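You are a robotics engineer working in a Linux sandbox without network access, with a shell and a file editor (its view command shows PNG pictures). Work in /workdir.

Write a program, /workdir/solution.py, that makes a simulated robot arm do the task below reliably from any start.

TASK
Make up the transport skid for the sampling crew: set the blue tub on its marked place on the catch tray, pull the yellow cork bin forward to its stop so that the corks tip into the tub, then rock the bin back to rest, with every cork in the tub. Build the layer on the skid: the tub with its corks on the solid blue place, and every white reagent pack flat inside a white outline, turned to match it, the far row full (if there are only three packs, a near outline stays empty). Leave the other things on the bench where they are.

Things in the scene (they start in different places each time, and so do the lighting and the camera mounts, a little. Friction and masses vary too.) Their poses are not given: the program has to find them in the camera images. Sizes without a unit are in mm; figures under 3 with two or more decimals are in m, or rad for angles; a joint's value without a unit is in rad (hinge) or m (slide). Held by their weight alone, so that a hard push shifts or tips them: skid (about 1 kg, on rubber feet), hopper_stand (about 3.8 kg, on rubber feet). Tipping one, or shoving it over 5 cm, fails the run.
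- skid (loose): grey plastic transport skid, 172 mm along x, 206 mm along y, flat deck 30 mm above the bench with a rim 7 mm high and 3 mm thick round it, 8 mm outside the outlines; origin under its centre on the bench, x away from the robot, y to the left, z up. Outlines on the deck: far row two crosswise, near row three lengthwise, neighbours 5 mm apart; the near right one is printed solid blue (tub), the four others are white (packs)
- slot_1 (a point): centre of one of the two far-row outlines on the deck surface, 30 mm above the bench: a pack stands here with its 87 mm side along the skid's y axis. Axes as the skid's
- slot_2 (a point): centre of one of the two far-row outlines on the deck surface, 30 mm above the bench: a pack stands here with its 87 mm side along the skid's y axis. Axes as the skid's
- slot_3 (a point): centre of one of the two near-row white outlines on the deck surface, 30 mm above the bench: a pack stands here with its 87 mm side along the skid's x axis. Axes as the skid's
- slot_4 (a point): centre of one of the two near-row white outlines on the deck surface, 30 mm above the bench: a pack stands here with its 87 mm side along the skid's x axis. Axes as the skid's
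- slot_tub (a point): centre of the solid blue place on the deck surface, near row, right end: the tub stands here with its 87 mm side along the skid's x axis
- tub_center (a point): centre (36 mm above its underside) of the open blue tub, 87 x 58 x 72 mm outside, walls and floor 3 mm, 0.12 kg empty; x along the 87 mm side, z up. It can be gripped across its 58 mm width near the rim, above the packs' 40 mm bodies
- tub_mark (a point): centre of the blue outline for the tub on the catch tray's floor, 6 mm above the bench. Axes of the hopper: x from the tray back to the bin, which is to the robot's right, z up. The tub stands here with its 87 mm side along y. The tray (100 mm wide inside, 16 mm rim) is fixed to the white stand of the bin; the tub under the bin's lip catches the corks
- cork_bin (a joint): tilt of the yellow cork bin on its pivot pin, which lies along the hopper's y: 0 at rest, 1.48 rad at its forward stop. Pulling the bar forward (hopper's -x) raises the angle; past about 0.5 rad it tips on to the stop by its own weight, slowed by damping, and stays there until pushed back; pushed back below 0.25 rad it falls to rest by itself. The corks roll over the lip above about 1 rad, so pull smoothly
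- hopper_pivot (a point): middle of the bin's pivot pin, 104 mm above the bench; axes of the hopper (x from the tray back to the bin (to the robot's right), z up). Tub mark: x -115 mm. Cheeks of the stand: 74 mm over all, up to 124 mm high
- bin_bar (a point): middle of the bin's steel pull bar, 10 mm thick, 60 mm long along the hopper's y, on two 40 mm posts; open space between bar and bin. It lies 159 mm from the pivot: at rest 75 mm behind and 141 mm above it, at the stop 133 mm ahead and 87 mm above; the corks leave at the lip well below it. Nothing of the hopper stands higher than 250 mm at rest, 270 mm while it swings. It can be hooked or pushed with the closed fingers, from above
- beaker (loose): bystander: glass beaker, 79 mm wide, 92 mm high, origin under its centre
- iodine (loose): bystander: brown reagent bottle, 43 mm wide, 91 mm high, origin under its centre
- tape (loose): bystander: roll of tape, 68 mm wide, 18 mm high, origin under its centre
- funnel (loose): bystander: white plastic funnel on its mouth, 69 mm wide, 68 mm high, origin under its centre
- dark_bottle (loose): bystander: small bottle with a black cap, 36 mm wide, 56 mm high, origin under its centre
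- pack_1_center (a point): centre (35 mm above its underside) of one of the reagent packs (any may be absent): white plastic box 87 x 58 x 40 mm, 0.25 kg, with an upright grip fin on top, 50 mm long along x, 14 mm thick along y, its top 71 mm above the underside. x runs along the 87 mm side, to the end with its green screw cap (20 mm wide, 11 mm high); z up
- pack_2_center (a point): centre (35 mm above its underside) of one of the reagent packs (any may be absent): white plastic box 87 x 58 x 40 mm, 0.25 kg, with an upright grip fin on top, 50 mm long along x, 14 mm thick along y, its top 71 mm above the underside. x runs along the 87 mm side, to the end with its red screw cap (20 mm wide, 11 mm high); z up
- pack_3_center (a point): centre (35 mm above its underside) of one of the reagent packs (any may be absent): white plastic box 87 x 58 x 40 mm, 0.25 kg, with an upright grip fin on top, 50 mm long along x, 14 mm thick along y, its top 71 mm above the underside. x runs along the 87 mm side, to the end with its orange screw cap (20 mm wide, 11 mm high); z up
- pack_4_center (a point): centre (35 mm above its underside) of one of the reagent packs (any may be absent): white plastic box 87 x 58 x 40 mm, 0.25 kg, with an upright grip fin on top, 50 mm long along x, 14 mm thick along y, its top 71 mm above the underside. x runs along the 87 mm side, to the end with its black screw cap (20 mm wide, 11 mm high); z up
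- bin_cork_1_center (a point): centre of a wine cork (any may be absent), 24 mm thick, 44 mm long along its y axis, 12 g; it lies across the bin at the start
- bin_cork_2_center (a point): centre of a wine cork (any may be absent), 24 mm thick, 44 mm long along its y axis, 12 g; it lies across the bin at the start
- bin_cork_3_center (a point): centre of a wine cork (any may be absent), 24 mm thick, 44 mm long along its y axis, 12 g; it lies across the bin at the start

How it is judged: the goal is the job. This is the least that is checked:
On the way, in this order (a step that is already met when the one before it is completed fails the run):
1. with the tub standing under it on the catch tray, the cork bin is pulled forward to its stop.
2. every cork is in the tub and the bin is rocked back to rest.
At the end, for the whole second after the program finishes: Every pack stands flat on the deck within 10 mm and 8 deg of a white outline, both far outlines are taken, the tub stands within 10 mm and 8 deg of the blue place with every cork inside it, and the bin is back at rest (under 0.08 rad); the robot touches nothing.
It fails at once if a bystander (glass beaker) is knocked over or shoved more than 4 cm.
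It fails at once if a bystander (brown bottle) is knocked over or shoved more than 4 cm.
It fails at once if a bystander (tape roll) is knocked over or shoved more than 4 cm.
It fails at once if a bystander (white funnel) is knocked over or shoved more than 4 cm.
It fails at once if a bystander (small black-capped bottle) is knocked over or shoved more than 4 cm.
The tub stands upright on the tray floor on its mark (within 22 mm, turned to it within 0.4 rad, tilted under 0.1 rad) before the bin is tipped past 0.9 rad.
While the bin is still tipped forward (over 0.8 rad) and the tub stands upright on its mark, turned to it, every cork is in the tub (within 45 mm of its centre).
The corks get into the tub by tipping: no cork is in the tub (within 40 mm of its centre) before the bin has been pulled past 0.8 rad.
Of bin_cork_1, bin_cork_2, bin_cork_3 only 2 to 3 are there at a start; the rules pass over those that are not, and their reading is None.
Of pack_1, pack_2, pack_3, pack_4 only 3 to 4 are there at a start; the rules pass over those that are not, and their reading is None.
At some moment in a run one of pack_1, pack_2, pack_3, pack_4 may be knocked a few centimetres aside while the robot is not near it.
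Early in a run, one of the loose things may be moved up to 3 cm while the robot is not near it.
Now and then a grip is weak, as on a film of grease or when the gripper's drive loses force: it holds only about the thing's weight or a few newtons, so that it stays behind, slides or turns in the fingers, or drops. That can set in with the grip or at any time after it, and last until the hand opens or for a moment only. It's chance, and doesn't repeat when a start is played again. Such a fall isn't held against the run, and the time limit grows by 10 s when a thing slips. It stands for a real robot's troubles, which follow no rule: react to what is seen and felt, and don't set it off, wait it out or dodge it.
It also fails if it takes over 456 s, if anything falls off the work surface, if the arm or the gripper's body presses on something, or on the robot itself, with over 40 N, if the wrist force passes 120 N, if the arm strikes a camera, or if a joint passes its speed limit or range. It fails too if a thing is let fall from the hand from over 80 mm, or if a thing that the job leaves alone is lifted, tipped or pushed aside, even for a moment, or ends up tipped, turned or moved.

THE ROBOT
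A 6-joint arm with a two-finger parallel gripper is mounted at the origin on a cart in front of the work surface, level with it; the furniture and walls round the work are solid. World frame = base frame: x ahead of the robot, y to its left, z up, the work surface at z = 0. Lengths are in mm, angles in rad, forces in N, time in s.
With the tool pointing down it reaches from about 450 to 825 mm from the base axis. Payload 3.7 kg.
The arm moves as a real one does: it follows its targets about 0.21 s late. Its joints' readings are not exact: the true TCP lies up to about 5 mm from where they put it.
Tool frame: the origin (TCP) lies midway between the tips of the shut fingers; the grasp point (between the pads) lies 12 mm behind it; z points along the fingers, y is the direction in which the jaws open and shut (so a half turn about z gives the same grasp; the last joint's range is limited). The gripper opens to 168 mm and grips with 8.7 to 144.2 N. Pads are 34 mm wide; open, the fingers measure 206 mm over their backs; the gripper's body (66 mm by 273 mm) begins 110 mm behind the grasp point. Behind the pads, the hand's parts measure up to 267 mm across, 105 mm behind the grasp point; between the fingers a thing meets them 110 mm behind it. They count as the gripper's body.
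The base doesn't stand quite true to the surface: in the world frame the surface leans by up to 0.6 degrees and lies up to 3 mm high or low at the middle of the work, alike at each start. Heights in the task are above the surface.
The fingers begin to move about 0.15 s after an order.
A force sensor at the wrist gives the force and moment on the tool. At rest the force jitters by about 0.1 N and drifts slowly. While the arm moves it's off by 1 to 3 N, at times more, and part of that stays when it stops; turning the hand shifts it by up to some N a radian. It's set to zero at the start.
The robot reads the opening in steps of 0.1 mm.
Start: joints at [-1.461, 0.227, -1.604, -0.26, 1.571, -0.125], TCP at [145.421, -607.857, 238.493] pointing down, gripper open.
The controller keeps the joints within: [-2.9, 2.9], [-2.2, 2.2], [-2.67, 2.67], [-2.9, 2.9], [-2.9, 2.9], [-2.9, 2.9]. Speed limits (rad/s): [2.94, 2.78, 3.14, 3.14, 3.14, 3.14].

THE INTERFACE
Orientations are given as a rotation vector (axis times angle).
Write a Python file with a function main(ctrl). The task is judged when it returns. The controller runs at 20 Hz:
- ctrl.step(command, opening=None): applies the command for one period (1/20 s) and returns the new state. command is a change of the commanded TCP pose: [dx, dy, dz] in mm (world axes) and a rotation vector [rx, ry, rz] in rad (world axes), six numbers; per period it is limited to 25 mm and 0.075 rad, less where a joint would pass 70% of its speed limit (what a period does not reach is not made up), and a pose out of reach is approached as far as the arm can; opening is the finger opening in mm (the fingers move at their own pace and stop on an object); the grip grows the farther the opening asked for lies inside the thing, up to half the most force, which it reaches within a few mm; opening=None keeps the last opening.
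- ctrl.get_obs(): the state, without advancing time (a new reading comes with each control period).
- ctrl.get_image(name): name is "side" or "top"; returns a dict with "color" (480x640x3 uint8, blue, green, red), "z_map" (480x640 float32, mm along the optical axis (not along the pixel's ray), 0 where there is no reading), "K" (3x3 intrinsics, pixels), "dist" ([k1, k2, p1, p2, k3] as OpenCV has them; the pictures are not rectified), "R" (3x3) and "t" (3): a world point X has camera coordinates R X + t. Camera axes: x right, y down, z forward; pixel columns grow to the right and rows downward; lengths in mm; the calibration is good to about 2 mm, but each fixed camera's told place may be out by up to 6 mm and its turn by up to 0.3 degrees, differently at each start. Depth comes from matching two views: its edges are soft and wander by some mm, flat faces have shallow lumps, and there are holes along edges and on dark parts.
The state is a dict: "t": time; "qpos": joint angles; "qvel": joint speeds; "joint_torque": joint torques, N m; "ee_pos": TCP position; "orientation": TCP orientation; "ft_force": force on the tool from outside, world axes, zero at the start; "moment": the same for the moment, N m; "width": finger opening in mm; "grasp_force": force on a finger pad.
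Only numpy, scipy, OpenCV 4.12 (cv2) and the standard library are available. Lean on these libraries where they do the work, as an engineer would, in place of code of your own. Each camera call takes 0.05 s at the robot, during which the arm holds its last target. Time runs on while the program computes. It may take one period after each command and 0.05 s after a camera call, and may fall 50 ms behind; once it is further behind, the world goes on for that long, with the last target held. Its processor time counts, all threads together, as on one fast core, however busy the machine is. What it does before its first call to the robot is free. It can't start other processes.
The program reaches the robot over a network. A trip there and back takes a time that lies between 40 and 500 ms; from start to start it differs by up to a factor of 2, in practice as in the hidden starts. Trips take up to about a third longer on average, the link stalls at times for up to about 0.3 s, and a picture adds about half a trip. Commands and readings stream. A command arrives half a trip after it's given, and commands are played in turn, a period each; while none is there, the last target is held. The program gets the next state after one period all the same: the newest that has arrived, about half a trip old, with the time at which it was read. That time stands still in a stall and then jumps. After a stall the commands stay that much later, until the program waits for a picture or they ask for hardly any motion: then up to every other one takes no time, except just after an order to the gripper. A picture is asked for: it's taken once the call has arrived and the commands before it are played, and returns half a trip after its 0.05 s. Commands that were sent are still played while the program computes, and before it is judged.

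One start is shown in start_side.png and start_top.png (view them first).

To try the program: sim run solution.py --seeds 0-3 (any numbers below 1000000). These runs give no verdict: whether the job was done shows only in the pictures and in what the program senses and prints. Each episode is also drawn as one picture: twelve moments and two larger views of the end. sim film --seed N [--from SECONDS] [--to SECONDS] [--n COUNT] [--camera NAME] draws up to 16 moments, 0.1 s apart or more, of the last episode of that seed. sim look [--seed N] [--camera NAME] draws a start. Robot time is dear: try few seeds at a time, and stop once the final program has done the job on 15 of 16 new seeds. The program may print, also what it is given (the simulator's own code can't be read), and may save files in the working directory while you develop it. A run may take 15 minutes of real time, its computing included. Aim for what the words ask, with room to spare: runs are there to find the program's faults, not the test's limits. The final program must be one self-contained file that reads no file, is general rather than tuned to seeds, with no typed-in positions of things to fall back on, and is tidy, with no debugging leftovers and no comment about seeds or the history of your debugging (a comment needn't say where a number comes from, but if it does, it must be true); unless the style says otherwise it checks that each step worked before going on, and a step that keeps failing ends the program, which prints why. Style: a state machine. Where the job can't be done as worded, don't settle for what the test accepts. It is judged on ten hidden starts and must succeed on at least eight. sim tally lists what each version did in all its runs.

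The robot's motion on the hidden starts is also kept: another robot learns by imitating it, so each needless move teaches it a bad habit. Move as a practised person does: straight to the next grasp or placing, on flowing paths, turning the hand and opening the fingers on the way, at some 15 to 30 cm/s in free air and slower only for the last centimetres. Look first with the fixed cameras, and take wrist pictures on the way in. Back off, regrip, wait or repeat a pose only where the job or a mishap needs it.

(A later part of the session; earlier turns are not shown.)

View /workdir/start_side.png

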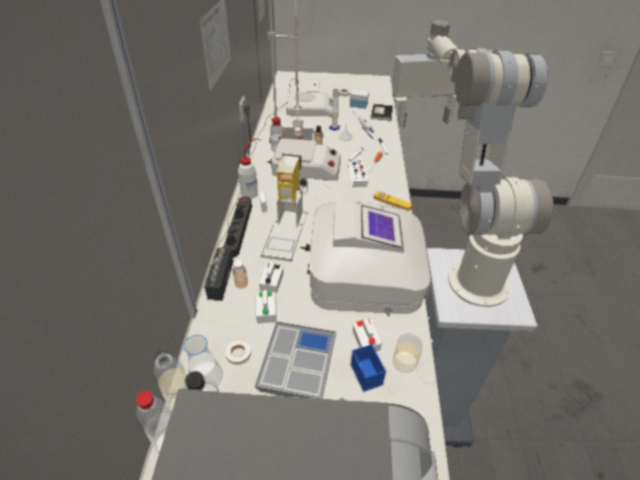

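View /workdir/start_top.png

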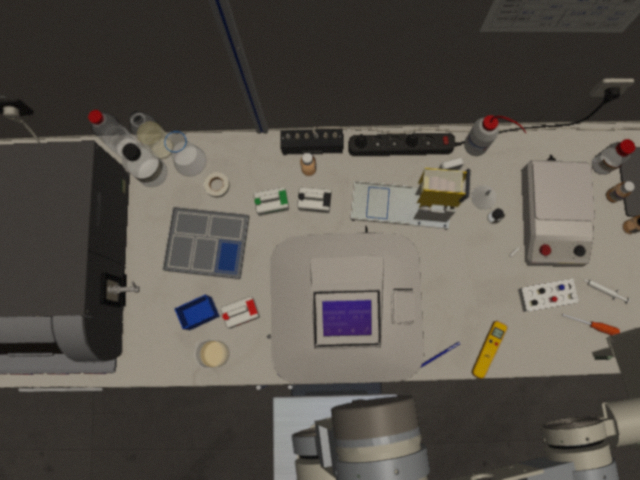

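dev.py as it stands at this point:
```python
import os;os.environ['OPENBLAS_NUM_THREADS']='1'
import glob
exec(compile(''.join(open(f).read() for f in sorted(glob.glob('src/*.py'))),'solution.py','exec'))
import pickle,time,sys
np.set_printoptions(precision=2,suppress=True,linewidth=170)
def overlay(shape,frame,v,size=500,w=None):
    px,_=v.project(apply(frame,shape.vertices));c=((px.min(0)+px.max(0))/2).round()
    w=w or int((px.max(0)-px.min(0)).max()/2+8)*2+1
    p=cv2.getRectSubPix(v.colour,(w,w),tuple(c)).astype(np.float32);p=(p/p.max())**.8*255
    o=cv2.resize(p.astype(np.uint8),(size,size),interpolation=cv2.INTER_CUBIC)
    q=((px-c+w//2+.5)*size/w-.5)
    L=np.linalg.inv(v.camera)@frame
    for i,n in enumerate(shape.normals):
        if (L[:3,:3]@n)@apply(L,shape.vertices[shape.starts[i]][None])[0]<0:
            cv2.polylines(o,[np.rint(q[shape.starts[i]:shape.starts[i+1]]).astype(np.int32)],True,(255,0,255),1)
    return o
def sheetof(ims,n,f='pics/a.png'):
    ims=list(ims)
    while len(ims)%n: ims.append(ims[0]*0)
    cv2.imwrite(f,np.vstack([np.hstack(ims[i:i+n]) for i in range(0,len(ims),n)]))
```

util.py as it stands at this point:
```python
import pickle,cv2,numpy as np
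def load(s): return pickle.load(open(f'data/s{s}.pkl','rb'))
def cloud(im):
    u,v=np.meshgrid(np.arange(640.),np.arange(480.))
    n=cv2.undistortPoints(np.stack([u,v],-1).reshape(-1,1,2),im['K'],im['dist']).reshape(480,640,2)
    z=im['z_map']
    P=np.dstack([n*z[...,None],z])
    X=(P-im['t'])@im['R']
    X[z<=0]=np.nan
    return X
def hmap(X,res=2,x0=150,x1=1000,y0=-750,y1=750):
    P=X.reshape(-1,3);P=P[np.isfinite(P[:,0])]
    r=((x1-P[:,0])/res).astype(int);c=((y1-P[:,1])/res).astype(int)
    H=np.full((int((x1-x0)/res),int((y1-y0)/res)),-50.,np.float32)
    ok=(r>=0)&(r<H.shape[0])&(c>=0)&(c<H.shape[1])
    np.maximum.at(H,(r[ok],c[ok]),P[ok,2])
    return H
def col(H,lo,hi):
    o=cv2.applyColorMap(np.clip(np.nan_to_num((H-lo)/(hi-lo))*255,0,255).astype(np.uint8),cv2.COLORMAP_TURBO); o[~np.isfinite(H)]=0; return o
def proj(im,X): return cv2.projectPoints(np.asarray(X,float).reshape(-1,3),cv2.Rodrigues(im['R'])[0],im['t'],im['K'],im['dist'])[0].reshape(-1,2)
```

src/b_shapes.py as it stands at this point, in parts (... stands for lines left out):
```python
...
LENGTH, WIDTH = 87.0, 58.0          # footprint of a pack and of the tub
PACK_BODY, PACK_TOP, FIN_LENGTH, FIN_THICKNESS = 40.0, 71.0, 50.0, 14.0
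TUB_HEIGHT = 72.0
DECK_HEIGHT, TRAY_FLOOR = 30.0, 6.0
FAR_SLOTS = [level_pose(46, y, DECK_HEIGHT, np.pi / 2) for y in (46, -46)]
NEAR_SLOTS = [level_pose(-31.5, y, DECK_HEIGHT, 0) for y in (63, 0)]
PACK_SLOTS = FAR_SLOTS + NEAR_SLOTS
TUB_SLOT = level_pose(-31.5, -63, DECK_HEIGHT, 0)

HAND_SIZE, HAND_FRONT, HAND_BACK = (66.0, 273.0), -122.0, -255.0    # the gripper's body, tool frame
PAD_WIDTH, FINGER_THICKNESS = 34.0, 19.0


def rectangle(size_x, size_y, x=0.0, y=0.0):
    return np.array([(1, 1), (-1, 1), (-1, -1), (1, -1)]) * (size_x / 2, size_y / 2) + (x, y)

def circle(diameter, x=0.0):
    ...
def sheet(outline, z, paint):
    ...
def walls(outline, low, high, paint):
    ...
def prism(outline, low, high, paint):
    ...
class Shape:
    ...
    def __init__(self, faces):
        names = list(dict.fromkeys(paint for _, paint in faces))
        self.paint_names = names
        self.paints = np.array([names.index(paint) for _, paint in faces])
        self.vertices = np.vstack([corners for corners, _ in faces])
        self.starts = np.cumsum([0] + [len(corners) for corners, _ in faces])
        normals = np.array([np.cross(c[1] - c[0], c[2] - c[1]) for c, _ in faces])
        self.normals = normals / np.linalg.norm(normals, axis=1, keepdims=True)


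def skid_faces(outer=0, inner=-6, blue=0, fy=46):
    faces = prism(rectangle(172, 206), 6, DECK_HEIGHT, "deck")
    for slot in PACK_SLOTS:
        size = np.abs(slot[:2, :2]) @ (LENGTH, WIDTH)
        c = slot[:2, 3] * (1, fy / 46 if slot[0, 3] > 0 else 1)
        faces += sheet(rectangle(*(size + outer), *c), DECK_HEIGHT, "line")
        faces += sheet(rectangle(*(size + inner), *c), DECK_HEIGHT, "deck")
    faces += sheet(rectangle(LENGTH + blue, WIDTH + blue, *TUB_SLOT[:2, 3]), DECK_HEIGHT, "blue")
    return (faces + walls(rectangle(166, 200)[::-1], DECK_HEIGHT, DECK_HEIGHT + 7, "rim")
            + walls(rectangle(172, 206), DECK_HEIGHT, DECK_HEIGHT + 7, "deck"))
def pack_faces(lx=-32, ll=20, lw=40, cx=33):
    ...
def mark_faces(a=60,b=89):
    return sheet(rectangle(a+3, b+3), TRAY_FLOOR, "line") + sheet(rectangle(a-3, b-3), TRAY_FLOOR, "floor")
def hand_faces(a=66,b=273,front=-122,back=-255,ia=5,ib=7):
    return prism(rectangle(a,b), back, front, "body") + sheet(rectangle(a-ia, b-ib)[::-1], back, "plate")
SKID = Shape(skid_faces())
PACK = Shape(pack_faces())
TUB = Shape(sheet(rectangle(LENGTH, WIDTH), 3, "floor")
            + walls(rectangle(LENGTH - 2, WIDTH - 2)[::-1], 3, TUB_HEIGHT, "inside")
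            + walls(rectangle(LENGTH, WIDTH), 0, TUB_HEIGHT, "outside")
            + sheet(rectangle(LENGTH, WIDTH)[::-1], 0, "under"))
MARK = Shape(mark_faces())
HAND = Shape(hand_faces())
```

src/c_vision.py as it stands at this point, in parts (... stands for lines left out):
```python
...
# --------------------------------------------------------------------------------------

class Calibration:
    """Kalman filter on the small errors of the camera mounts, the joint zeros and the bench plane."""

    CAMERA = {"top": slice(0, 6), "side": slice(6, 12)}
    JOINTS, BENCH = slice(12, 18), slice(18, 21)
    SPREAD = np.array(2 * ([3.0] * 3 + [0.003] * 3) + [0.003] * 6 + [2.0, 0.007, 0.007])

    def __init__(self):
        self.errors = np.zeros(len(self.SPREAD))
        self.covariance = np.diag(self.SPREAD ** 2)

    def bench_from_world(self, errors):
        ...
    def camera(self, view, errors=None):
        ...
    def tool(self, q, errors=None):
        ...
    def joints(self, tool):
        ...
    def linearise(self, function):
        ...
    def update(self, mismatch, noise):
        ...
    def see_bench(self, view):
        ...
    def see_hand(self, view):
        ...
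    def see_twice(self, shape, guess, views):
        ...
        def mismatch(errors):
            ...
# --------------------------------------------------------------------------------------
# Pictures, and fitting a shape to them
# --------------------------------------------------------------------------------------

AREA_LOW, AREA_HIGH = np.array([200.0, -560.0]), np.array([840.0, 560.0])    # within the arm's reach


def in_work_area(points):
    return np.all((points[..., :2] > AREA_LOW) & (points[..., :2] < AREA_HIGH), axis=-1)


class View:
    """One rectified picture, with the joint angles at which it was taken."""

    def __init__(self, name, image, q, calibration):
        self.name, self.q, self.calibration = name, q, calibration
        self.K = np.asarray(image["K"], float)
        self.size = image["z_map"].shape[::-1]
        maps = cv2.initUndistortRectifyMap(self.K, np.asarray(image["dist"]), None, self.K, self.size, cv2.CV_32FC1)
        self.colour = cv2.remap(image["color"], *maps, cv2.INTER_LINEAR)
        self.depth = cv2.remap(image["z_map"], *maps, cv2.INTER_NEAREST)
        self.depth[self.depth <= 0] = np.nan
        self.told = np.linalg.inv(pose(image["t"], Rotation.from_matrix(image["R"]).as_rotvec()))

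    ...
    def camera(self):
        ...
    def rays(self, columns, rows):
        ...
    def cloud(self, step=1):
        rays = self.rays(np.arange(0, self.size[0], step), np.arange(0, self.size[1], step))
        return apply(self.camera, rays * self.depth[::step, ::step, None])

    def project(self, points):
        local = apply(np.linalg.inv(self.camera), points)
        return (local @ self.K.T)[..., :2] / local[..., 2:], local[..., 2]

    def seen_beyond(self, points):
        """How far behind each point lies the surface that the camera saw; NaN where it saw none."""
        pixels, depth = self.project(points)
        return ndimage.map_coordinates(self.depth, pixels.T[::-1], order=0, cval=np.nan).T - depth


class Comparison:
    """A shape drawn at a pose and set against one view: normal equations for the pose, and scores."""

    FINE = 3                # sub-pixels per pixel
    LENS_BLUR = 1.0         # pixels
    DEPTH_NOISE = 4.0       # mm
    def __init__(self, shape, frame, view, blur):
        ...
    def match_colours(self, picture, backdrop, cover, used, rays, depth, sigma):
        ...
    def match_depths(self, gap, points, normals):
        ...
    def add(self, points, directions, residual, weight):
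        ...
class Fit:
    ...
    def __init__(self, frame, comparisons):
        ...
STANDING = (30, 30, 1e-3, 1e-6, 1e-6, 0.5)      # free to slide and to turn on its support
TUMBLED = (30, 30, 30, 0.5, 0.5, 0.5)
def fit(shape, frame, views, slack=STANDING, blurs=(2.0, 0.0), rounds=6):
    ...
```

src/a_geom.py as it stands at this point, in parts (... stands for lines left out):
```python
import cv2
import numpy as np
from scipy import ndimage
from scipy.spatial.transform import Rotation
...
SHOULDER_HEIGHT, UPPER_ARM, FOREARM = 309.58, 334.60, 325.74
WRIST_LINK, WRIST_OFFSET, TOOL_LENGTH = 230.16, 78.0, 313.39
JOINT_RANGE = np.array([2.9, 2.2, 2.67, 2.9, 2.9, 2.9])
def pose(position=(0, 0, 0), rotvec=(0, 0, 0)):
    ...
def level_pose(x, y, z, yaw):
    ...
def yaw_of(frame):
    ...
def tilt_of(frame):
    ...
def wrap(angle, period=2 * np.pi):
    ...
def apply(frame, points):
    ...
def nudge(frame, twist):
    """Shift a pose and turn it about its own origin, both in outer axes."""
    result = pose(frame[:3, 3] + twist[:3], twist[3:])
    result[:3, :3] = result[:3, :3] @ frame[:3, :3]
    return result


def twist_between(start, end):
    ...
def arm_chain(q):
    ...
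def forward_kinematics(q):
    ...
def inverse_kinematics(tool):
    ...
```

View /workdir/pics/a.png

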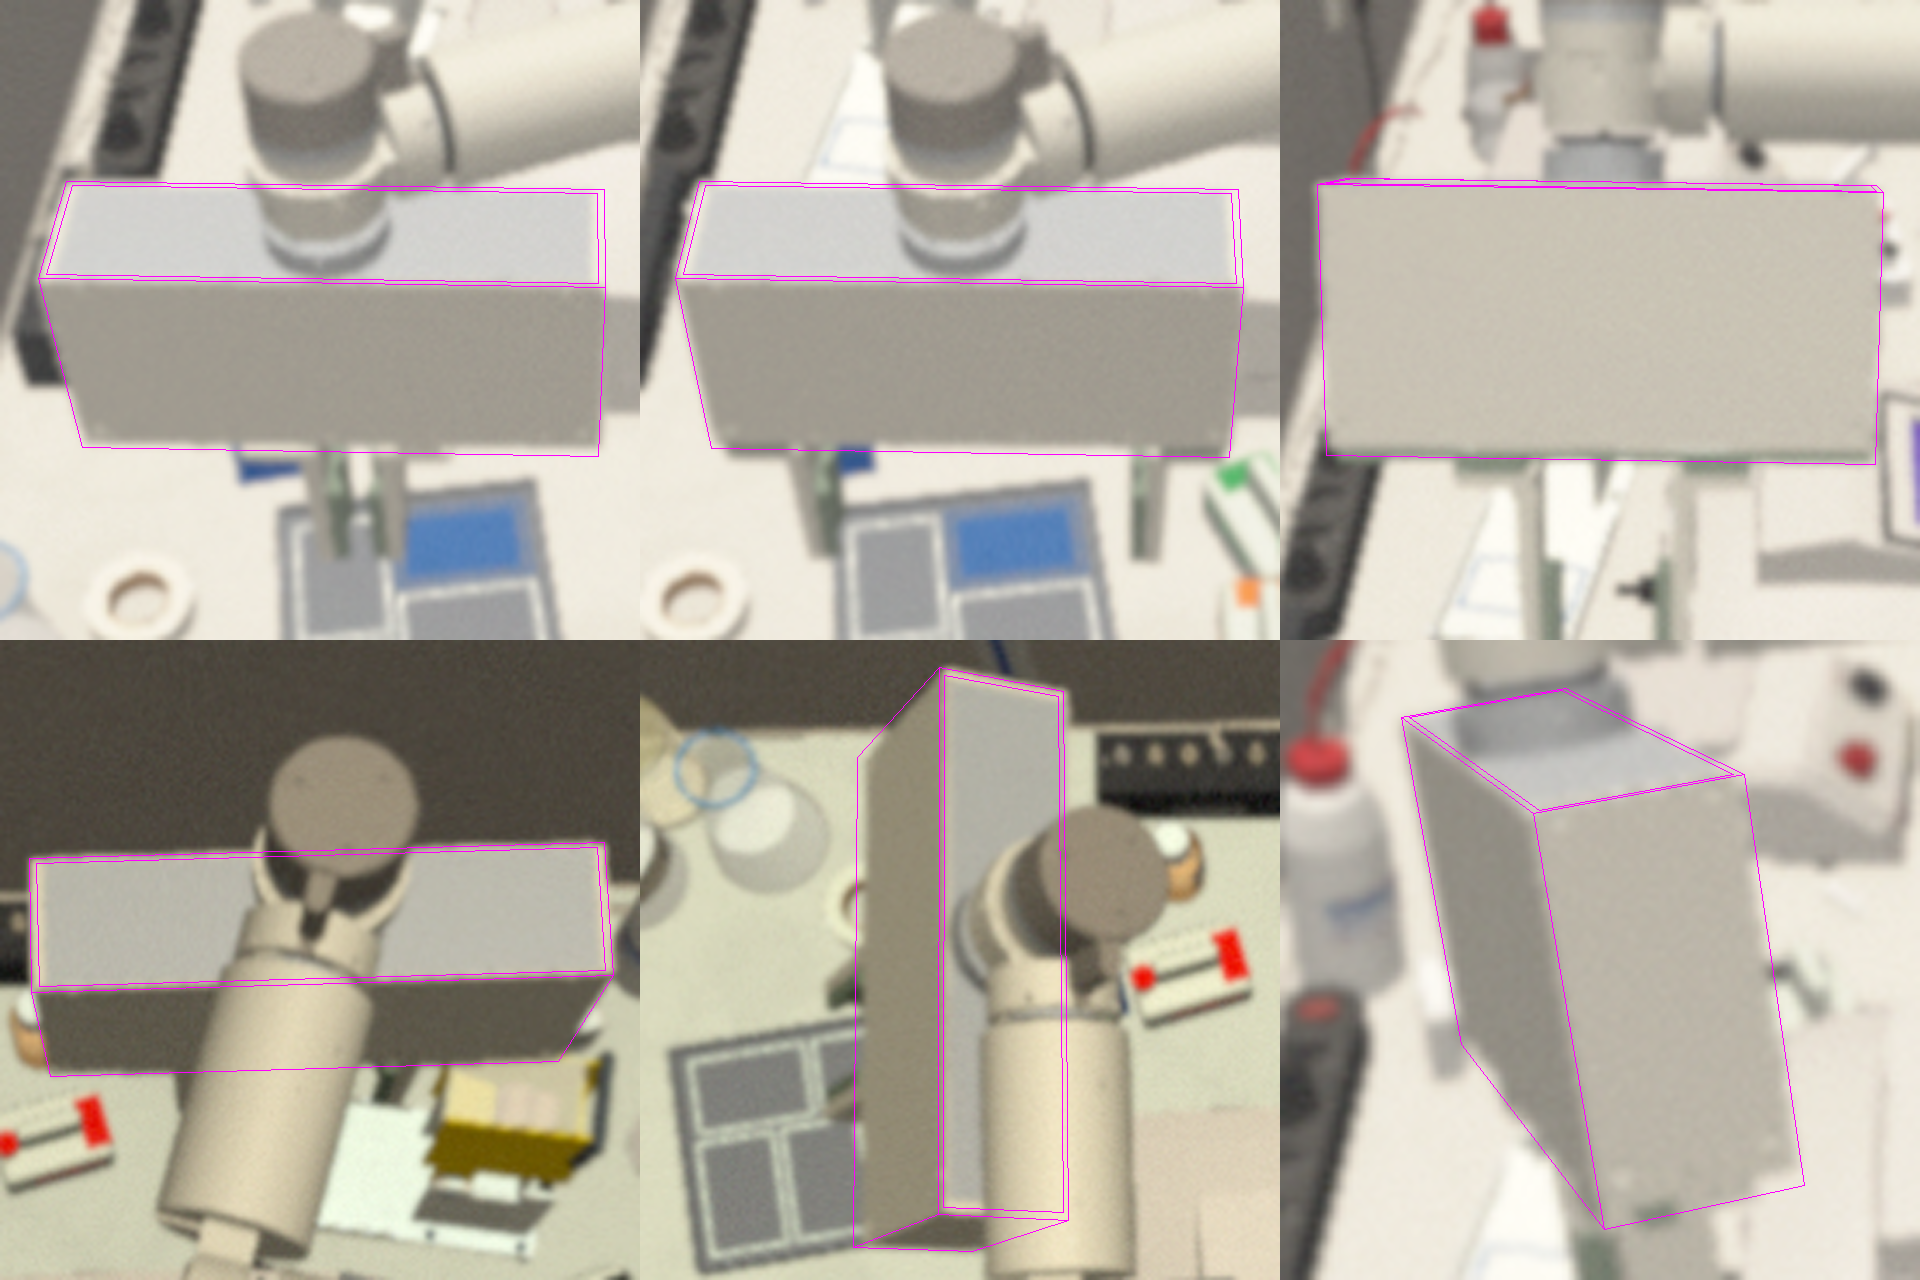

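```bash
cd /workdir; cat > t3.py <<'E'
import dev
from dev import *
log,sh=pickle.load(open('data/ex1.pkl','rb'))
sc=np.r_[1,1,1,1e3,1e3,1e3];C=pose((0,0,-200))
def ev(p,show=False):
    H=Shape(hand_faces(*p[:6])+walls(circle(p[6]),p[3]-60,p[3],'wrist'));dev.HAND=H
    cal=Calibration()
    V=[View(n,s[n],s['obs']['qpos'],cal) for s in sh for n in('top','side')]
    for v in V[:2]: cal.see_bench(v)
    for v in V: cal.see_hand(v)
    F=[fit(H,cal.tool(v.q),[v],slack=(6,6,6,.01,.01,.01),blurs=(0,)) for v in V]
    R=np.array([twist_between(cal.tool(v.q)@C,f.pose@C)*sc for v,f in zip(V,F)])
    print(p,'mis %.4f'%np.mean([f.misfit for f in F]),np.sqrt((R[2:]**2).mean(0)),(cal.errors/cal.SPREAD)[12:18],flush=True)
from multiprocessing import Pool
L=[(66,273,f,b,4,9,60) for f in(-127,-130,-132) for b in (-253,-255)]+[(64,273,-130,-255,4,9,60),(66,271,-130,-255,4,9,60),(66,273,-130,-255,4,12,60),(66,273,-130,-255,2,9,60),(66,273,-130,-255,4,9,56),(66,273,-130,-257,4,9,60)]
Pool(4).map(ev,L,1)
E
time python3 t3.py
```

```text
(66, 273, -127, -253, 4, 9, 60) mis 0.2904 [0.46 1.21 0.74 5.87 3.84 4.01] [ 0.6   0.71 -0.69 -1.14 -1.29 -2.59]
(66, 273, -127, -255, 4, 9, 60) mis 0.2886 [0.48 1.08 0.63 7.19 4.69 3.72] [ 0.78  1.06 -0.59 -1.55 -1.86 -2.38]
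(66, 273, -130, -253, 4, 9, 60) mis 0.2975 [0.72 1.44 1.02 9.2  5.16 5.08] [ 0.29  0.15 -0.54  0.49  0.07 -2.88]
(66, 273, -130, -255, 4, 9, 60) mis 0.2892 [0.45 0.82 0.71 6.26 3.82 4.28] [ 0.46  0.59 -0.85 -0.7  -0.89 -2.78]
(66, 273, -132, -253, 4, 9, 60) mis 0.3008 [ 0.78  1.4   1.18 13.23  6.6   5.46] [ 0.36  0.57 -1.21  0.97 -0.1  -2.93]
(64, 273, -130, -255, 4, 9, 60) mis 0.3004 [0.49 0.94 0.71 5.78 4.96 4.09] [ 0.48  0.56 -1.62 -1.01 -0.87 -2.57]
(66, 273, -132, -255, 4, 9, 60) mis 0.2961 [0.64 1.09 0.89 9.14 5.24 4.94] [ 0.28  0.23 -0.62  0.55  0.08 -2.88]
(66, 271, -130, -255, 4, 9, 60) mis 0.2909 [0.69 0.99 0.91 6.41 3.28 3.79] [ 0.58  0.33 -0.43  0.33 -0.78 -2.39]
(66, 273, -130, -255, 4, 12, 60) mis 0.2882 [0.47 0.86 0.75 5.97 3.77 4.25] [ 0.51  0.56 -0.84 -0.78 -1.02 -2.77]
(66, 273, -130, -255, 2, 9, 60) mis 0.2902 [0.46 0.86 0.7  6.08 4.27 4.62] [ 0.56  0.57 -1.   -1.02 -1.09 -2.77]
(66, 273, -130, -255, 4, 9, 56) mis 0.2990 [0.47 0.83 0.78 6.76 4.57 4.55] [ 0.5   0.7  -0.79 -0.51 -0.75 -2.63]
(66, 273, -130, -257, 4, 9, 60) mis 0.2899 [0.42 0.69 0.55 5.75 4.11 3.84] [ 0.68  0.9  -0.74 -1.17 -1.54 -2.5 ]

real	0m16.789s
user	0m53.041s
sys	0m4.833s
```

```bash
cd /workdir; cat > t4.py <<'E'
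from dev import *
from util import load
# colour statistics of saturated blobs
for s in range(8):
  d=load(s)
  for n in ('top','side'):
    cal=Calibration();v=View(n,d[n][0],d['obs']['qpos'],cal);cal.see_bench(v)
    X=v.cloud();hsv=cv2.cvtColor(v.colour,cv2.COLOR_BGR2HSV);A=in_work_area(X)
    bench=np.median(v.colour[A&(abs(X[...,2])<6)],0)
    m=((hsv[...,1]>110)&(hsv[...,2]>40)&A).astype(np.uint8)
    k,lab,st,_=cv2.connectedComponentsWithStats(m)
    print(s,n,bench,' '.join('%d/%d/%d@%d'%(*np.median(hsv[lab==i],0),np.nanmedian(X[lab==i][:,2])) for i in sorted(range(1,k),key=lambda i:np.median(hsv[lab==i][:,0])) if st[i,4]>35))
E
python3 t4.py
```

```text
0 top [129. 143. 149.] 0/227/116@161 1/213/97@75 1/208/160@37 2/233/98@217 3/165/68@45 16/128/126@52 22/255/155@20 24/255/72@201 66/195/103@42 108/205/111@29 110/235/89@25 119/132/96@5 131/184/106@193
0 side [186. 194. 197.] 1/166/182@49 1/182/162@222 22/172/181@14 24/154/138@184 108/161/146@28 110/179/112@44 130/141/149@192
1 top [117. 139. 139.] 1/229/106@159 2/213/156@39 2/217/93@78 3/195/147@46 4/175/66@39 12/229/170@37 12/188/163@46 17/137/117@59 23/251/64@201 23/255/144@17 65/199/99@37 107/207/93@30 109/230/92@25 118/137/85@5 133/181/94@190
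1 side [199. 215. 220.] 0/174/156@156 0/185/186@222 12/162/225@49 22/174/203@14 23/162/142@185 108/156/158@29 109/181/115@33 132/138/158@191
2 top [138. 151. 152.] 0/228/117@159 1/232/90@220 1/213/105@77 1/204/169@37 3/171/75@41 12/223/191@39 12/203/185@48 16/129/129@51 23/251/60@197 23/255/157@17 66/178/125@40 110/219/127@17 110/211/96@29 118/138/100@3 131/183/112@190
2 side [209. 216. 218.] 23/173/212@16 24/162/141@191 109/161/147@29 110/188/144@33 130/142/166@190
3 top [131. 142. 148.] 0/227/113@160 1/235/119@219 1/208/151@39 1/215/93@74 2/165/69@43 2/195/145@46 11/190/182@41 12/219/194@41 15/124/129@60 22/255/162@20 23/251/61@198 66/173/121@35 109/209/113@29 109/202/138@9 119/139/100@7 131/186/109@192
3 side [191. 200. 205.] 10/161/223@37 11/168/220@53 22/172/184@16 23/164/108@188 108/162/148@32 109/178/88@34 131/141/152@191
4 top [122. 127. 126.] 1/231/98@159 1/217/164@36 1/201/157@42 1/217/99@75 2/160/68@43 13/191/156@49 14/226/162@39 15/130/118@62 23/250/52@199 23/255/133@17 66/192/121@39 108/214/92@30 109/229/112@16 118/142/92@5 129/191/110@191 177/236/86@218
4 side [215. 216. 215.] 0/150/157@158 0/171/179@219 22/119/126@195 22/147/205@16 109/138/173@31 129/123/189@193
5 top [129. 130. 128.] 1/217/101@76 1/210/163@38 2/159/69@39 14/196/156@46 15/205/163@40 16/126/124@64 23/250/48@201 23/255/136@19 67/186/148@36 109/226/126@17 110/217/100@29 118/144/96@5 128/192/116@192 178/229/100@162 179/236/88@220
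5 side [217. 213. 210.] 1/158/226@48 23/161/109@189 23/169/194@17 110/181/95@37 110/173/174@29 129/147/188@190 179/173/155@153 179/178/169@223
6 top [119. 123. 123.] 0/210/95@162 1/188/155@36 1/166/90@73 2/147/69@43 15/198/156@39 16/115/117@51 22/165/62@201 22/217/130@19 67/168/117@37 110/162/78@29 111/181/109@14 129/158/107@191 178/234/79@223
6 side [183. 186. 184.] 23/171/171@14 24/161/110@191 109/162/125@32 110/178/88@41 130/146/151@191 179/170/131@159
7 top [117. 124. 125.] 1/231/98@161 1/181/156@52 1/215/161@36 1/214/95@77 2/163/68@43 16/130/118@52 22/255/132@18 23/250/50@196 67/195/137@38 109/213/87@31 110/232/121@20 119/144/89@1 129/191/106@191 179/236/78@215
7 side [218. 220. 220.] 22/138/212@17 23/125/141@189 109/165/171@29 110/183/111@40 128/121/201@188 179/171/157@154
```

```bash
cd /workdir; python3 - <<'E'
s=open('src/b_shapes.py').read()
s=s[:s.index('def hand_faces')]+s[s.index('SKID = '):]
s=s.replace('HAND = Shape(hand_faces())','''HAND = Shape(prism(rectangle(*HAND_SIZE), HAND_BACK, HAND_FRONT - 7, "body")
             + sheet(rectangle(62, 262)[::-1], HAND_BACK, "plate")
             + walls(circle(61), HAND_BACK - 60, HAND_BACK, "wrist"))''').replace('-122.0, -255.0','-122.0, -256.0')
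s=s.replace('''        self.normals = normals / np.linalg.norm(normals, axis=1, keepdims=True)
''','''        self.normals = normals / np.linalg.norm(normals, axis=1, keepdims=True)

    def probes(self, spacing):
        """Points spread over the faces, and the face that each lies on."""
        points, faces = [], []
        for face, corners in enumerate(np.split(self.vertices, self.starts[1:-1])):
            sides = corners[[1, -1]] - corners[0]
            counts = np.maximum(np.rint(np.linalg.norm(sides, axis=1) / spacing).astype(int), 1)
            for cell in np.ndindex(*counts):
                points.append(corners.mean(axis=0) + ((np.array(cell) + 0.5) / counts - 0.5) @ sides)
                faces.append(face)
        return np.array(points), np.array(faces)
''')
open('src/b_shapes.py','w').write(s)
s=open('src/c_vision.py').read()
s=s.replace("[0.003] * 6 + [2.0","[0.0025] * 3 + [0.004] * 3 + [2.0")
s=s.replace('''

def in_work_area''','''
HUES = {"red": (0, 6), "orange": (13, 5), "yellow": (24, 5), "green": (67, 14), "blue": (109, 8)}   # centre, half width


def in_work_area''')
s=s.replace('''        self.depth = cv2.remap''','''        self.hsv = cv2.cvtColor(self.colour, cv2.COLOR_BGR2HSV)
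        self.depth = cv2.remap''')
s=s.replace('''    def seen_beyond(self, points):
        """How far behind each point lies the surface that the camera saw; NaN where it saw none."""
        pixels, depth = self.project(points)
        return ndimage.map_coordinates(self.depth, pixels.T[::-1], order=0, cval=np.nan).T - depth
''','''    def index(self, pixels):
        return tuple(np.clip(np.rint(pixels[..., axis]).astype(int), 0, self.size[axis] - 1) for axis in (1, 0))

    def seen_beyond(self, points):
        """How far behind each point lies the surface that the camera saw; NaN where it saw none."""
        pixels, depth = self.project(points)
        return self.depth[self.index(pixels)] - depth

    def mask(self, colour):
        hue, saturation, value = cv2.split(self.hsv)
        if colour == "black":
            return (value < 0.42 * np.percentile(value[::8, ::8], 92)) & (saturation < 110)
        centre, half_width = HUES[colour]
        hues = (np.abs(wrap(np.arange(256) - centre, 180)) <= half_width).astype(np.uint8)
        return (cv2.LUT(hue, hues) > 0) & (saturation > 90) & (value > 15)

    def blobs(self, colour, least, most):
        """The points of each patch of a colour that covers between least and most pixels."""
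        _, labels, stats, _ = cv2.connectedComponentsWithStats(self.mask(colour).astype(np.uint8))
        camera = self.camera
        for label, (x, y, width, height, area) in enumerate(stats):
            if label and least <= area <= most:
                window = np.s_[y:y + height, x:x + width]
                patch, depth = labels[window] == label, self.depth[window]
                if np.isfinite(depth).any():
                    depth = np.nan_to_num(depth, nan=np.nanmedian(depth))
                    rays = self.rays(np.arange(x, x + width), np.arange(y, y + height))
                    points = apply(camera, rays[patch] * depth[patch, None])
                    if in_work_area(points.mean(axis=0)) and -10 < points[:, 2].mean() < 290:
                        yield points
''')
open('src/c_vision.py','w').write(s)
E
cat > src/d_things.py <<'E'
# --------------------------------------------------------------------------------------
# The things of the job, and how each is found
# --------------------------------------------------------------------------------------

def grid(*axes):
    return np.stack(np.meshgrid(*axes, indexing="ij"), axis=-1).reshape(-1, len(axes))


class Thing:
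    """Something with a shape and a patch of telling colour; pose is None until it is found."""

    MAX_MISFIT, MIN_SOLID = 0.5, 0.7
    TURNS = pose(rotvec=np.radians(np.arange(0, 360, 10))[:, None] * (0, 0, 1))
    ALL_TURNS = pose(rotvec=Rotation.random(1500, random_state=0).as_rotvec())

    def __init__(self, name, shape, colour, anchors, patch_area):
        self.name, self.shape, self.colour = name, shape, colour
        self.anchors, self.patch_area = np.array(anchors, float), patch_area
        self.probes, faces = shape.probes(np.ptp(shape.vertices[:, 0]) / 5)
        self.probe_normals = shape.normals[faces]
        self.probe_coloured = self.is_coloured(self.probes)
        self.pose = None

    def is_coloured(self, points):
        return np.ones(len(points), bool)

    def accepts(self, found):
        return found.visible > 0.45 and found.misfit < self.MAX_MISFIT and found.solid >= self.MIN_SOLID

    def score(self, frames, view, mask):
        """How well each of many poses explains the depths and the coloured pixels of a view."""
        points = apply(frames, self.probes)
        sight = view.camera[:3, 3] - frames[0, :3, 3]
        facing = np.maximum((sight / np.linalg.norm(sight)) @ frames[:, :3, :3] @ self.probe_normals.T, 0)
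        pixels, depth = view.project(points)
        index = view.index(pixels)
        beyond = np.nan_to_num(view.depth[index] - depth, nan=-8)
        solid = np.where(beyond > 0, np.maximum(1 - (beyond / 12) ** 2, -1), np.maximum(1 - (beyond / 12) ** 2, 0))
        painted = np.where(self.probe_coloured, 4.0 * mask[index] - 1, -1.0 * mask[index]) * (beyond > -18)
        return np.sum(facing * (solid + painted), axis=1) / np.sqrt(facing.sum(axis=1))

    def guesses(self, view, support):
        """Likely poses, the best first: upright at the height support(point), or any way up without one."""
        mask, random, results = view.mask(self.colour), np.random.default_rng(0), []
        turns = self.TURNS if support else self.ALL_TURNS
        spread = np.array([6, 6, 0, 0, 0, 0.1] if support else [6, 6, 6, 0.15, 0.15, 0.15])
        for patch in view.blobs(self.colour, *self.patch_area):
            frames = np.repeat(turns, len(self.anchors), axis=0)
            frames[:, :3, 3] = patch.mean(axis=0) - apply(turns, self.anchors).reshape(-1, 3)
            if support:
                frames[:, 2, 3] = support(patch.mean(axis=0))
            for scale in (1, 0.7, 0.4):
                best = np.repeat(frames[np.argsort(-self.score(frames, view, mask))[:6]], 25, axis=0)
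                jitter = random.normal(size=(len(best), 6)) * spread * scale
                jitter[::25] = 0
                frames = nudge(best, jitter)
            scores = self.score(frames, view, mask)
            results.append((scores.max(), frames[scores.argmax()]))
        self.dbg = sorted([r[0] for r in results])[::-1]
        return [frame for score, frame in sorted(results, key=lambda result: -result[0])[:2] if score > 3]

    def search(self, views, support):
        for view in views:
            for guess in self.guesses(view, support):
                found = fit(self.shape, guess, views, STANDING if support else TUMBLED)
                self.found = found
                if self.accepts(found):
                    self.pose = found.pose
                    return True
        return False


class Pack(Thing):
    def __init__(self, colour):
        super().__init__(f"{colour} pack", PACK, colour, [(-32, 0, 40), (33, 0, 48)], (10, 330))

    def is_coloured(self, points):
        x, y, z = points.T
        return ((x < -22) & (np.abs(y) < 21) & (z == PACK_BODY)) | ((x > FIN_LENGTH / 2) & (z > PACK_BODY))


class Tub(Thing):
    MIN_SOLID = 0.0

    def __init__(self):
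        super().__init__("tub", TUB, "blue", [(0, 0, 30)], (150, 4000))


class Skid(Thing):
    def __init__(self):
        super().__init__("skid", SKID, "blue", [TUB_SLOT[:3, 3]], (200, 1200))

    def is_coloured(self, points):
        return np.all(np.abs(points - TUB_SLOT[:3, 3]) < (LENGTH / 2, WIDTH / 2, 1), axis=1)


PIVOT = np.array([115.0, 0.0, 104.0])       # in the hopper's frame, whose origin is under the tub's mark


def find_hopper(views):
    """The tub's mark is the faint blue outline on the tray in front of the yellow bin."""
    view = views[0]
    patches = [patch for patch in view.blobs("yellow", 60, 4000) if np.median(patch[:, 2]) > PIVOT[2]]
    if not patches:
        return None
    bin_centre = np.median(np.vstack(patches), axis=0)
    blueness = np.log(view.colour[..., 0] + np.float32(20)) - np.log(view.colour[..., 2] + np.float32(20))
    ridge = np.minimum(cv2.morphologyEx(cv2.GaussianBlur(blueness, (0, 0), 1), cv2.MORPH_TOPHAT, np.ones((7, 7))), 0.1)
    tries = grid(np.arange(-175, -95, 4), np.arange(-24, 52, 4), np.radians(np.arange(-126, -50, 4)))
    frames = pose(bin_centre * (1, 1, 0), tries[:, 2:] * (0, 0, 1)) @ pose(tries * (1, 1, 0))
    corners = np.c_[rectangle(*MARK_SIZE), np.full(4, TRAY_FLOOR)]
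    outline = np.linspace(corners, np.roll(corners, 1, axis=0), 5, endpoint=False).reshape(-1, 3)
    scores = np.sqrt(ridge[view.index(view.project(apply(frames, outline))[0])]).sum(axis=1)
    return fit(MARK, frames[scores.argmax()], views, blurs=(0.7,))
MARK_SIZE=(60,89)

E
sed -i 's/result = pose(frame\[:3, 3\] + twist\[:3\], twist\[3:\])/result = pose(frame[..., :3, 3] + twist[..., :3], twist[..., 3:])/; s/result\[:3, :3\] = result\[:3, :3\] @ frame\[:3, :3\]/result[..., :3, :3] = result[..., :3, :3] @ frame[..., :3, :3]/' src/a_geom.py
cat > t5.py <<'E'
from dev import *
from util import load
ims=[];out={}
for s in range(8):
    d=load(s);cal=Calibration();V=[View(n,d[n][0],d['obs']['qpos'],cal) for n in('top','side')]
    for v in V: cal.see_bench(v)
    sk=Skid();sk.search(V[:1],lambda p:0);cal.see_twice(SKID,sk.found.pose,V)
    t=time.process_time();f=find_hopper(V);print(s,'hopper',f.pose[:3,3],'%.1f %.2f %.2f %.2f t=%.2f'%(np.degrees(yaw_of(f.pose)),f.visible,f.solid,f.misfit,time.process_time()-t))
    out[s,'mark']=f.pose
    ims.append(overlay(MARK,f.pose,V[0],250))
    for th in [sk,Tub()]+[Pack(c) for c in('green','red','orange','black')]:
        t=time.process_time();th.found=None;ok=th.search(V,lambda p:0);f=th.found
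        if f: print('  ',th.name,ok,f.pose[:3,3],'%.1f %.2f %.2f %.2f t=%.2f'%(np.degrees(yaw_of(f.pose)),f.visible,f.solid,f.misfit,time.process_time()-t),np.array(th.dbg[:5]));out[s,th.name]=f.pose
        else: print('  ',th.name,np.array(th.dbg))
        ims.append(overlay(th.shape,f.pose,V[0],250) if f else ims[0]*0)
sheetof(ims,7);pickle.dump(out,open('data/poses.pkl','wb'))
E
python3 t5.py
```

View /workdir/pics/a.png

```text
0 hopper [ 658.29 -106.38   -0.  ] -94.6 1.00 0.99 0.57 t=0.06
   skid True [551.86 317.45  -0.  ] -10.0 1.00 0.99 0.22 t=0.20 [11.75 -0.29]
   tub True [ 526.56 -327.77   -0.  ] -96.5 0.97 0.94 0.22 t=0.10 [12.82  2.36]
   green pack True [682.87 164.39  -0.  ] 99.1 1.00 0.91 0.24 t=0.11 [5.97 5.94]
   red pack True [374.52 347.52  -0.  ] 102.3 1.00 0.95 0.35 t=0.10 [6.92 6.9  3.03 1.37]
   orange pack [0.77 0.1 ]
   black pack True [366.63 238.86  -0.  ] 79.8 1.00 0.98 0.30 t=0.23 [6.3  6.23 3.48 3.1  2.33]
1 hopper [ 653.75 -119.94   -0.  ] -98.9 1.00 1.00 0.54 t=0.06
   skid True [546.42 335.01  -0.  ] 9.1 1.00 1.00 0.21 t=0.11 [11.67  0.7 ]
   tub True [662.24 156.95  -0.  ] -77.1 1.00 1.00 0.25 t=0.09 [12.55  2.62]
   green pack True [360.58 244.78   0.  ] 116.2 1.00 0.89 0.34 t=0.08 [6.57 6.48]
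   red pack True [669.13  62.49   0.  ] 105.4 1.00 0.94 0.35 t=0.10 [6.64 6.59 3.44 2.18 1.27]
   orange pack True [364.41 340.38  -0.  ] 91.2 0.98 0.96 0.31 t=0.12 [ 7.04  7.    1.8  -4.17]
   black pack True [ 521.85 -335.5     0.  ] 110.1 1.00 1.00 0.28 t=0.19 [6.66 6.39 4.22 3.53 3.43]
2 hopper [ 678.49 -112.24   -0.  ] -103.6 1.00 0.99 0.58 t=0.07
   skid True [548.99 320.15  -0.  ] -8.4 1.00 0.99 0.28 t=0.15 [11.71  1.79]
   tub True [684.98 170.01  -0.  ] 113.7 0.98 0.88 0.24 t=0.09 [13.57  1.69]
   green pack True [377.77 242.81  -0.  ] 68.4 1.00 0.98 0.41 t=0.10 [6.19 6.12]
   red pack True [371.24 346.63   0.  ] 109.3 1.00 0.97 0.37 t=0.09 [6.81 6.76 3.5  1.52]
   orange pack True [678.29  43.84  -0.  ] 95.8 1.00 0.93 0.26 t=0.07 [ 7.31  7.26  2.37 -4.  ]
   black pack True [ 521.01 -312.72   -0.  ] 96.8 1.00 0.98 0.31 t=0.16 [6.36 6.35 4.3  3.42 3.08]
3 hopper [ 659.84 -122.71   -0.  ] -102.0 1.00 0.99 0.52 t=0.05
   skid True [539.84 314.99   0.  ] 1.7 1.00 0.99 0.31 t=0.22 [11.8  1.8]
   tub True [359.28 233.84  -0.  ] -86.0 0.95 0.95 0.30 t=0.11 [12.57  2.31]
   green pack True [ 522.46 -337.52   -0.  ] 102.5 1.00 0.93 0.33 t=0.07 [6.99 6.62]
   red pack True [658.07  49.38   0.  ] 115.1 1.00 0.97 0.30 t=0.07 [7.25 7.24 3.25 1.77]
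   orange pack True [365.89 343.75  -0.  ] 103.4 1.00 0.98 0.43 t=0.12 [ 7.03  6.89  1.57 -3.58]
   black pack False [ 701.93 -350.12   -0.  ] -170.1 0.47 0.16 0.60 t=0.43 [2.55 2.2  2.18 1.37 1.08]
4 hopper [ 667.78 -124.97   -0.  ] -102.1 1.00 1.00 0.68 t=0.05
   skid True [557.34 321.99  -0.  ] -8.7 1.00 0.99 0.30 t=0.22 [11.74  1.07]
   tub True [ 519.17 -319.31   -0.  ] -89.5 1.00 0.94 0.29 t=0.07 [12.74  2.5 ]
   green pack True [365.64 230.99  -0.  ] 74.3 1.00 0.97 0.34 t=0.09 [6.86 6.73]
   red pack True [656.73  59.47  -0.  ] 95.0 1.00 0.91 0.26 t=0.10 [7.03 6.97 2.99 1.22]
   orange pack True [664.48 158.89  -0.  ] 100.3 1.00 0.89 0.27 t=0.11 [ 7.13  7.12  2.59 -4.09]
   black pack True [365.28 345.89  -0.  ] 105.1 1.00 0.93 0.30 t=0.27 [6.19 5.97 4.06 3.39 3.16]
5 hopper [ 662.28 -124.23    0.  ] -103.2 1.00 0.99 0.56 t=0.07
   skid True [556.34 333.01   0.  ] -4.4 1.00 0.99 0.33 t=0.25 [11.52  3.41]
   tub True [654.79 178.84  -0.  ] -69.5 0.95 0.99 0.34 t=0.11 [14.86  1.78]
   green pack True [371.97 233.39  -0.  ] 62.8 1.00 0.98 0.32 t=0.13 [6.9  6.79]
   red pack True [361.88 349.15  -0.  ] 86.1 1.00 0.95 0.29 t=0.14 [7.1  6.95 2.91 1.54]
   orange pack True [ 527.25 -339.8    -0.  ] 80.4 1.00 0.85 0.27 t=0.10 [ 6.4   6.38  2.02 -3.92]
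   black pack True [657.22  40.33  -0.  ] 107.5 1.00 0.97 0.24 t=0.22 [6.53 6.41 4.21 4.18 3.36]
6 hopper [ 676.   -112.26   -0.  ] -99.5 1.00 1.00 0.64 t=0.07
   skid True [549.96 323.29  -0.  ] -2.6 1.00 0.99 0.28 t=0.31 [11.64 -0.03]
   tub True [ 527.39 -327.25   -0.  ] -87.8 0.95 0.94 0.23 t=0.10 [11.84  1.45]
   green pack True [359.63 351.04  -0.  ] 86.2 1.00 0.94 0.36 t=0.09 [6.71 6.57]
   red pack True [682.22 169.08  -0.  ] 112.7 1.00 0.99 0.25 t=0.11 [7.37 7.29 3.06 2.68 1.3 ]
   orange pack True [666.63  50.12  -0.  ] 77.9 1.00 0.90 0.28 t=0.15 [ 7.01  6.97  2.71 -3.35]
   black pack True [356.3 240.8  -0. ] 111.6 1.00 0.96 0.30 t=0.31 [6.1  6.08 3.89 3.8  3.07]
7 hopper [ 647.43 -103.48   -0.  ] -94.3 1.00 1.00 0.62 t=0.07
   skid True [549.76 335.71  -0.  ] -5.5 1.00 0.99 0.29 t=0.24 [11.78  1.78]
   tub True [676.52 161.86  -0.  ] 91.6 1.00 0.86 0.25 t=0.13 [13.7   2.06]
   green pack True [363.61 349.72  -0.  ] 90.4 1.00 0.92 0.29 t=0.14 [6.86 6.65]
   red pack True [672.63  37.61  -0.  ] 73.4 1.00 0.98 0.23 t=0.13 [7.16 7.12 3.05 1.3 ]
   orange pack [ 0.53 -0.77]
   black pack True [364.56 232.1   -0.  ] 112.1 1.00 0.96 0.23 t=0.27 [5.98 5.98 4.12 3.84 3.09]
```

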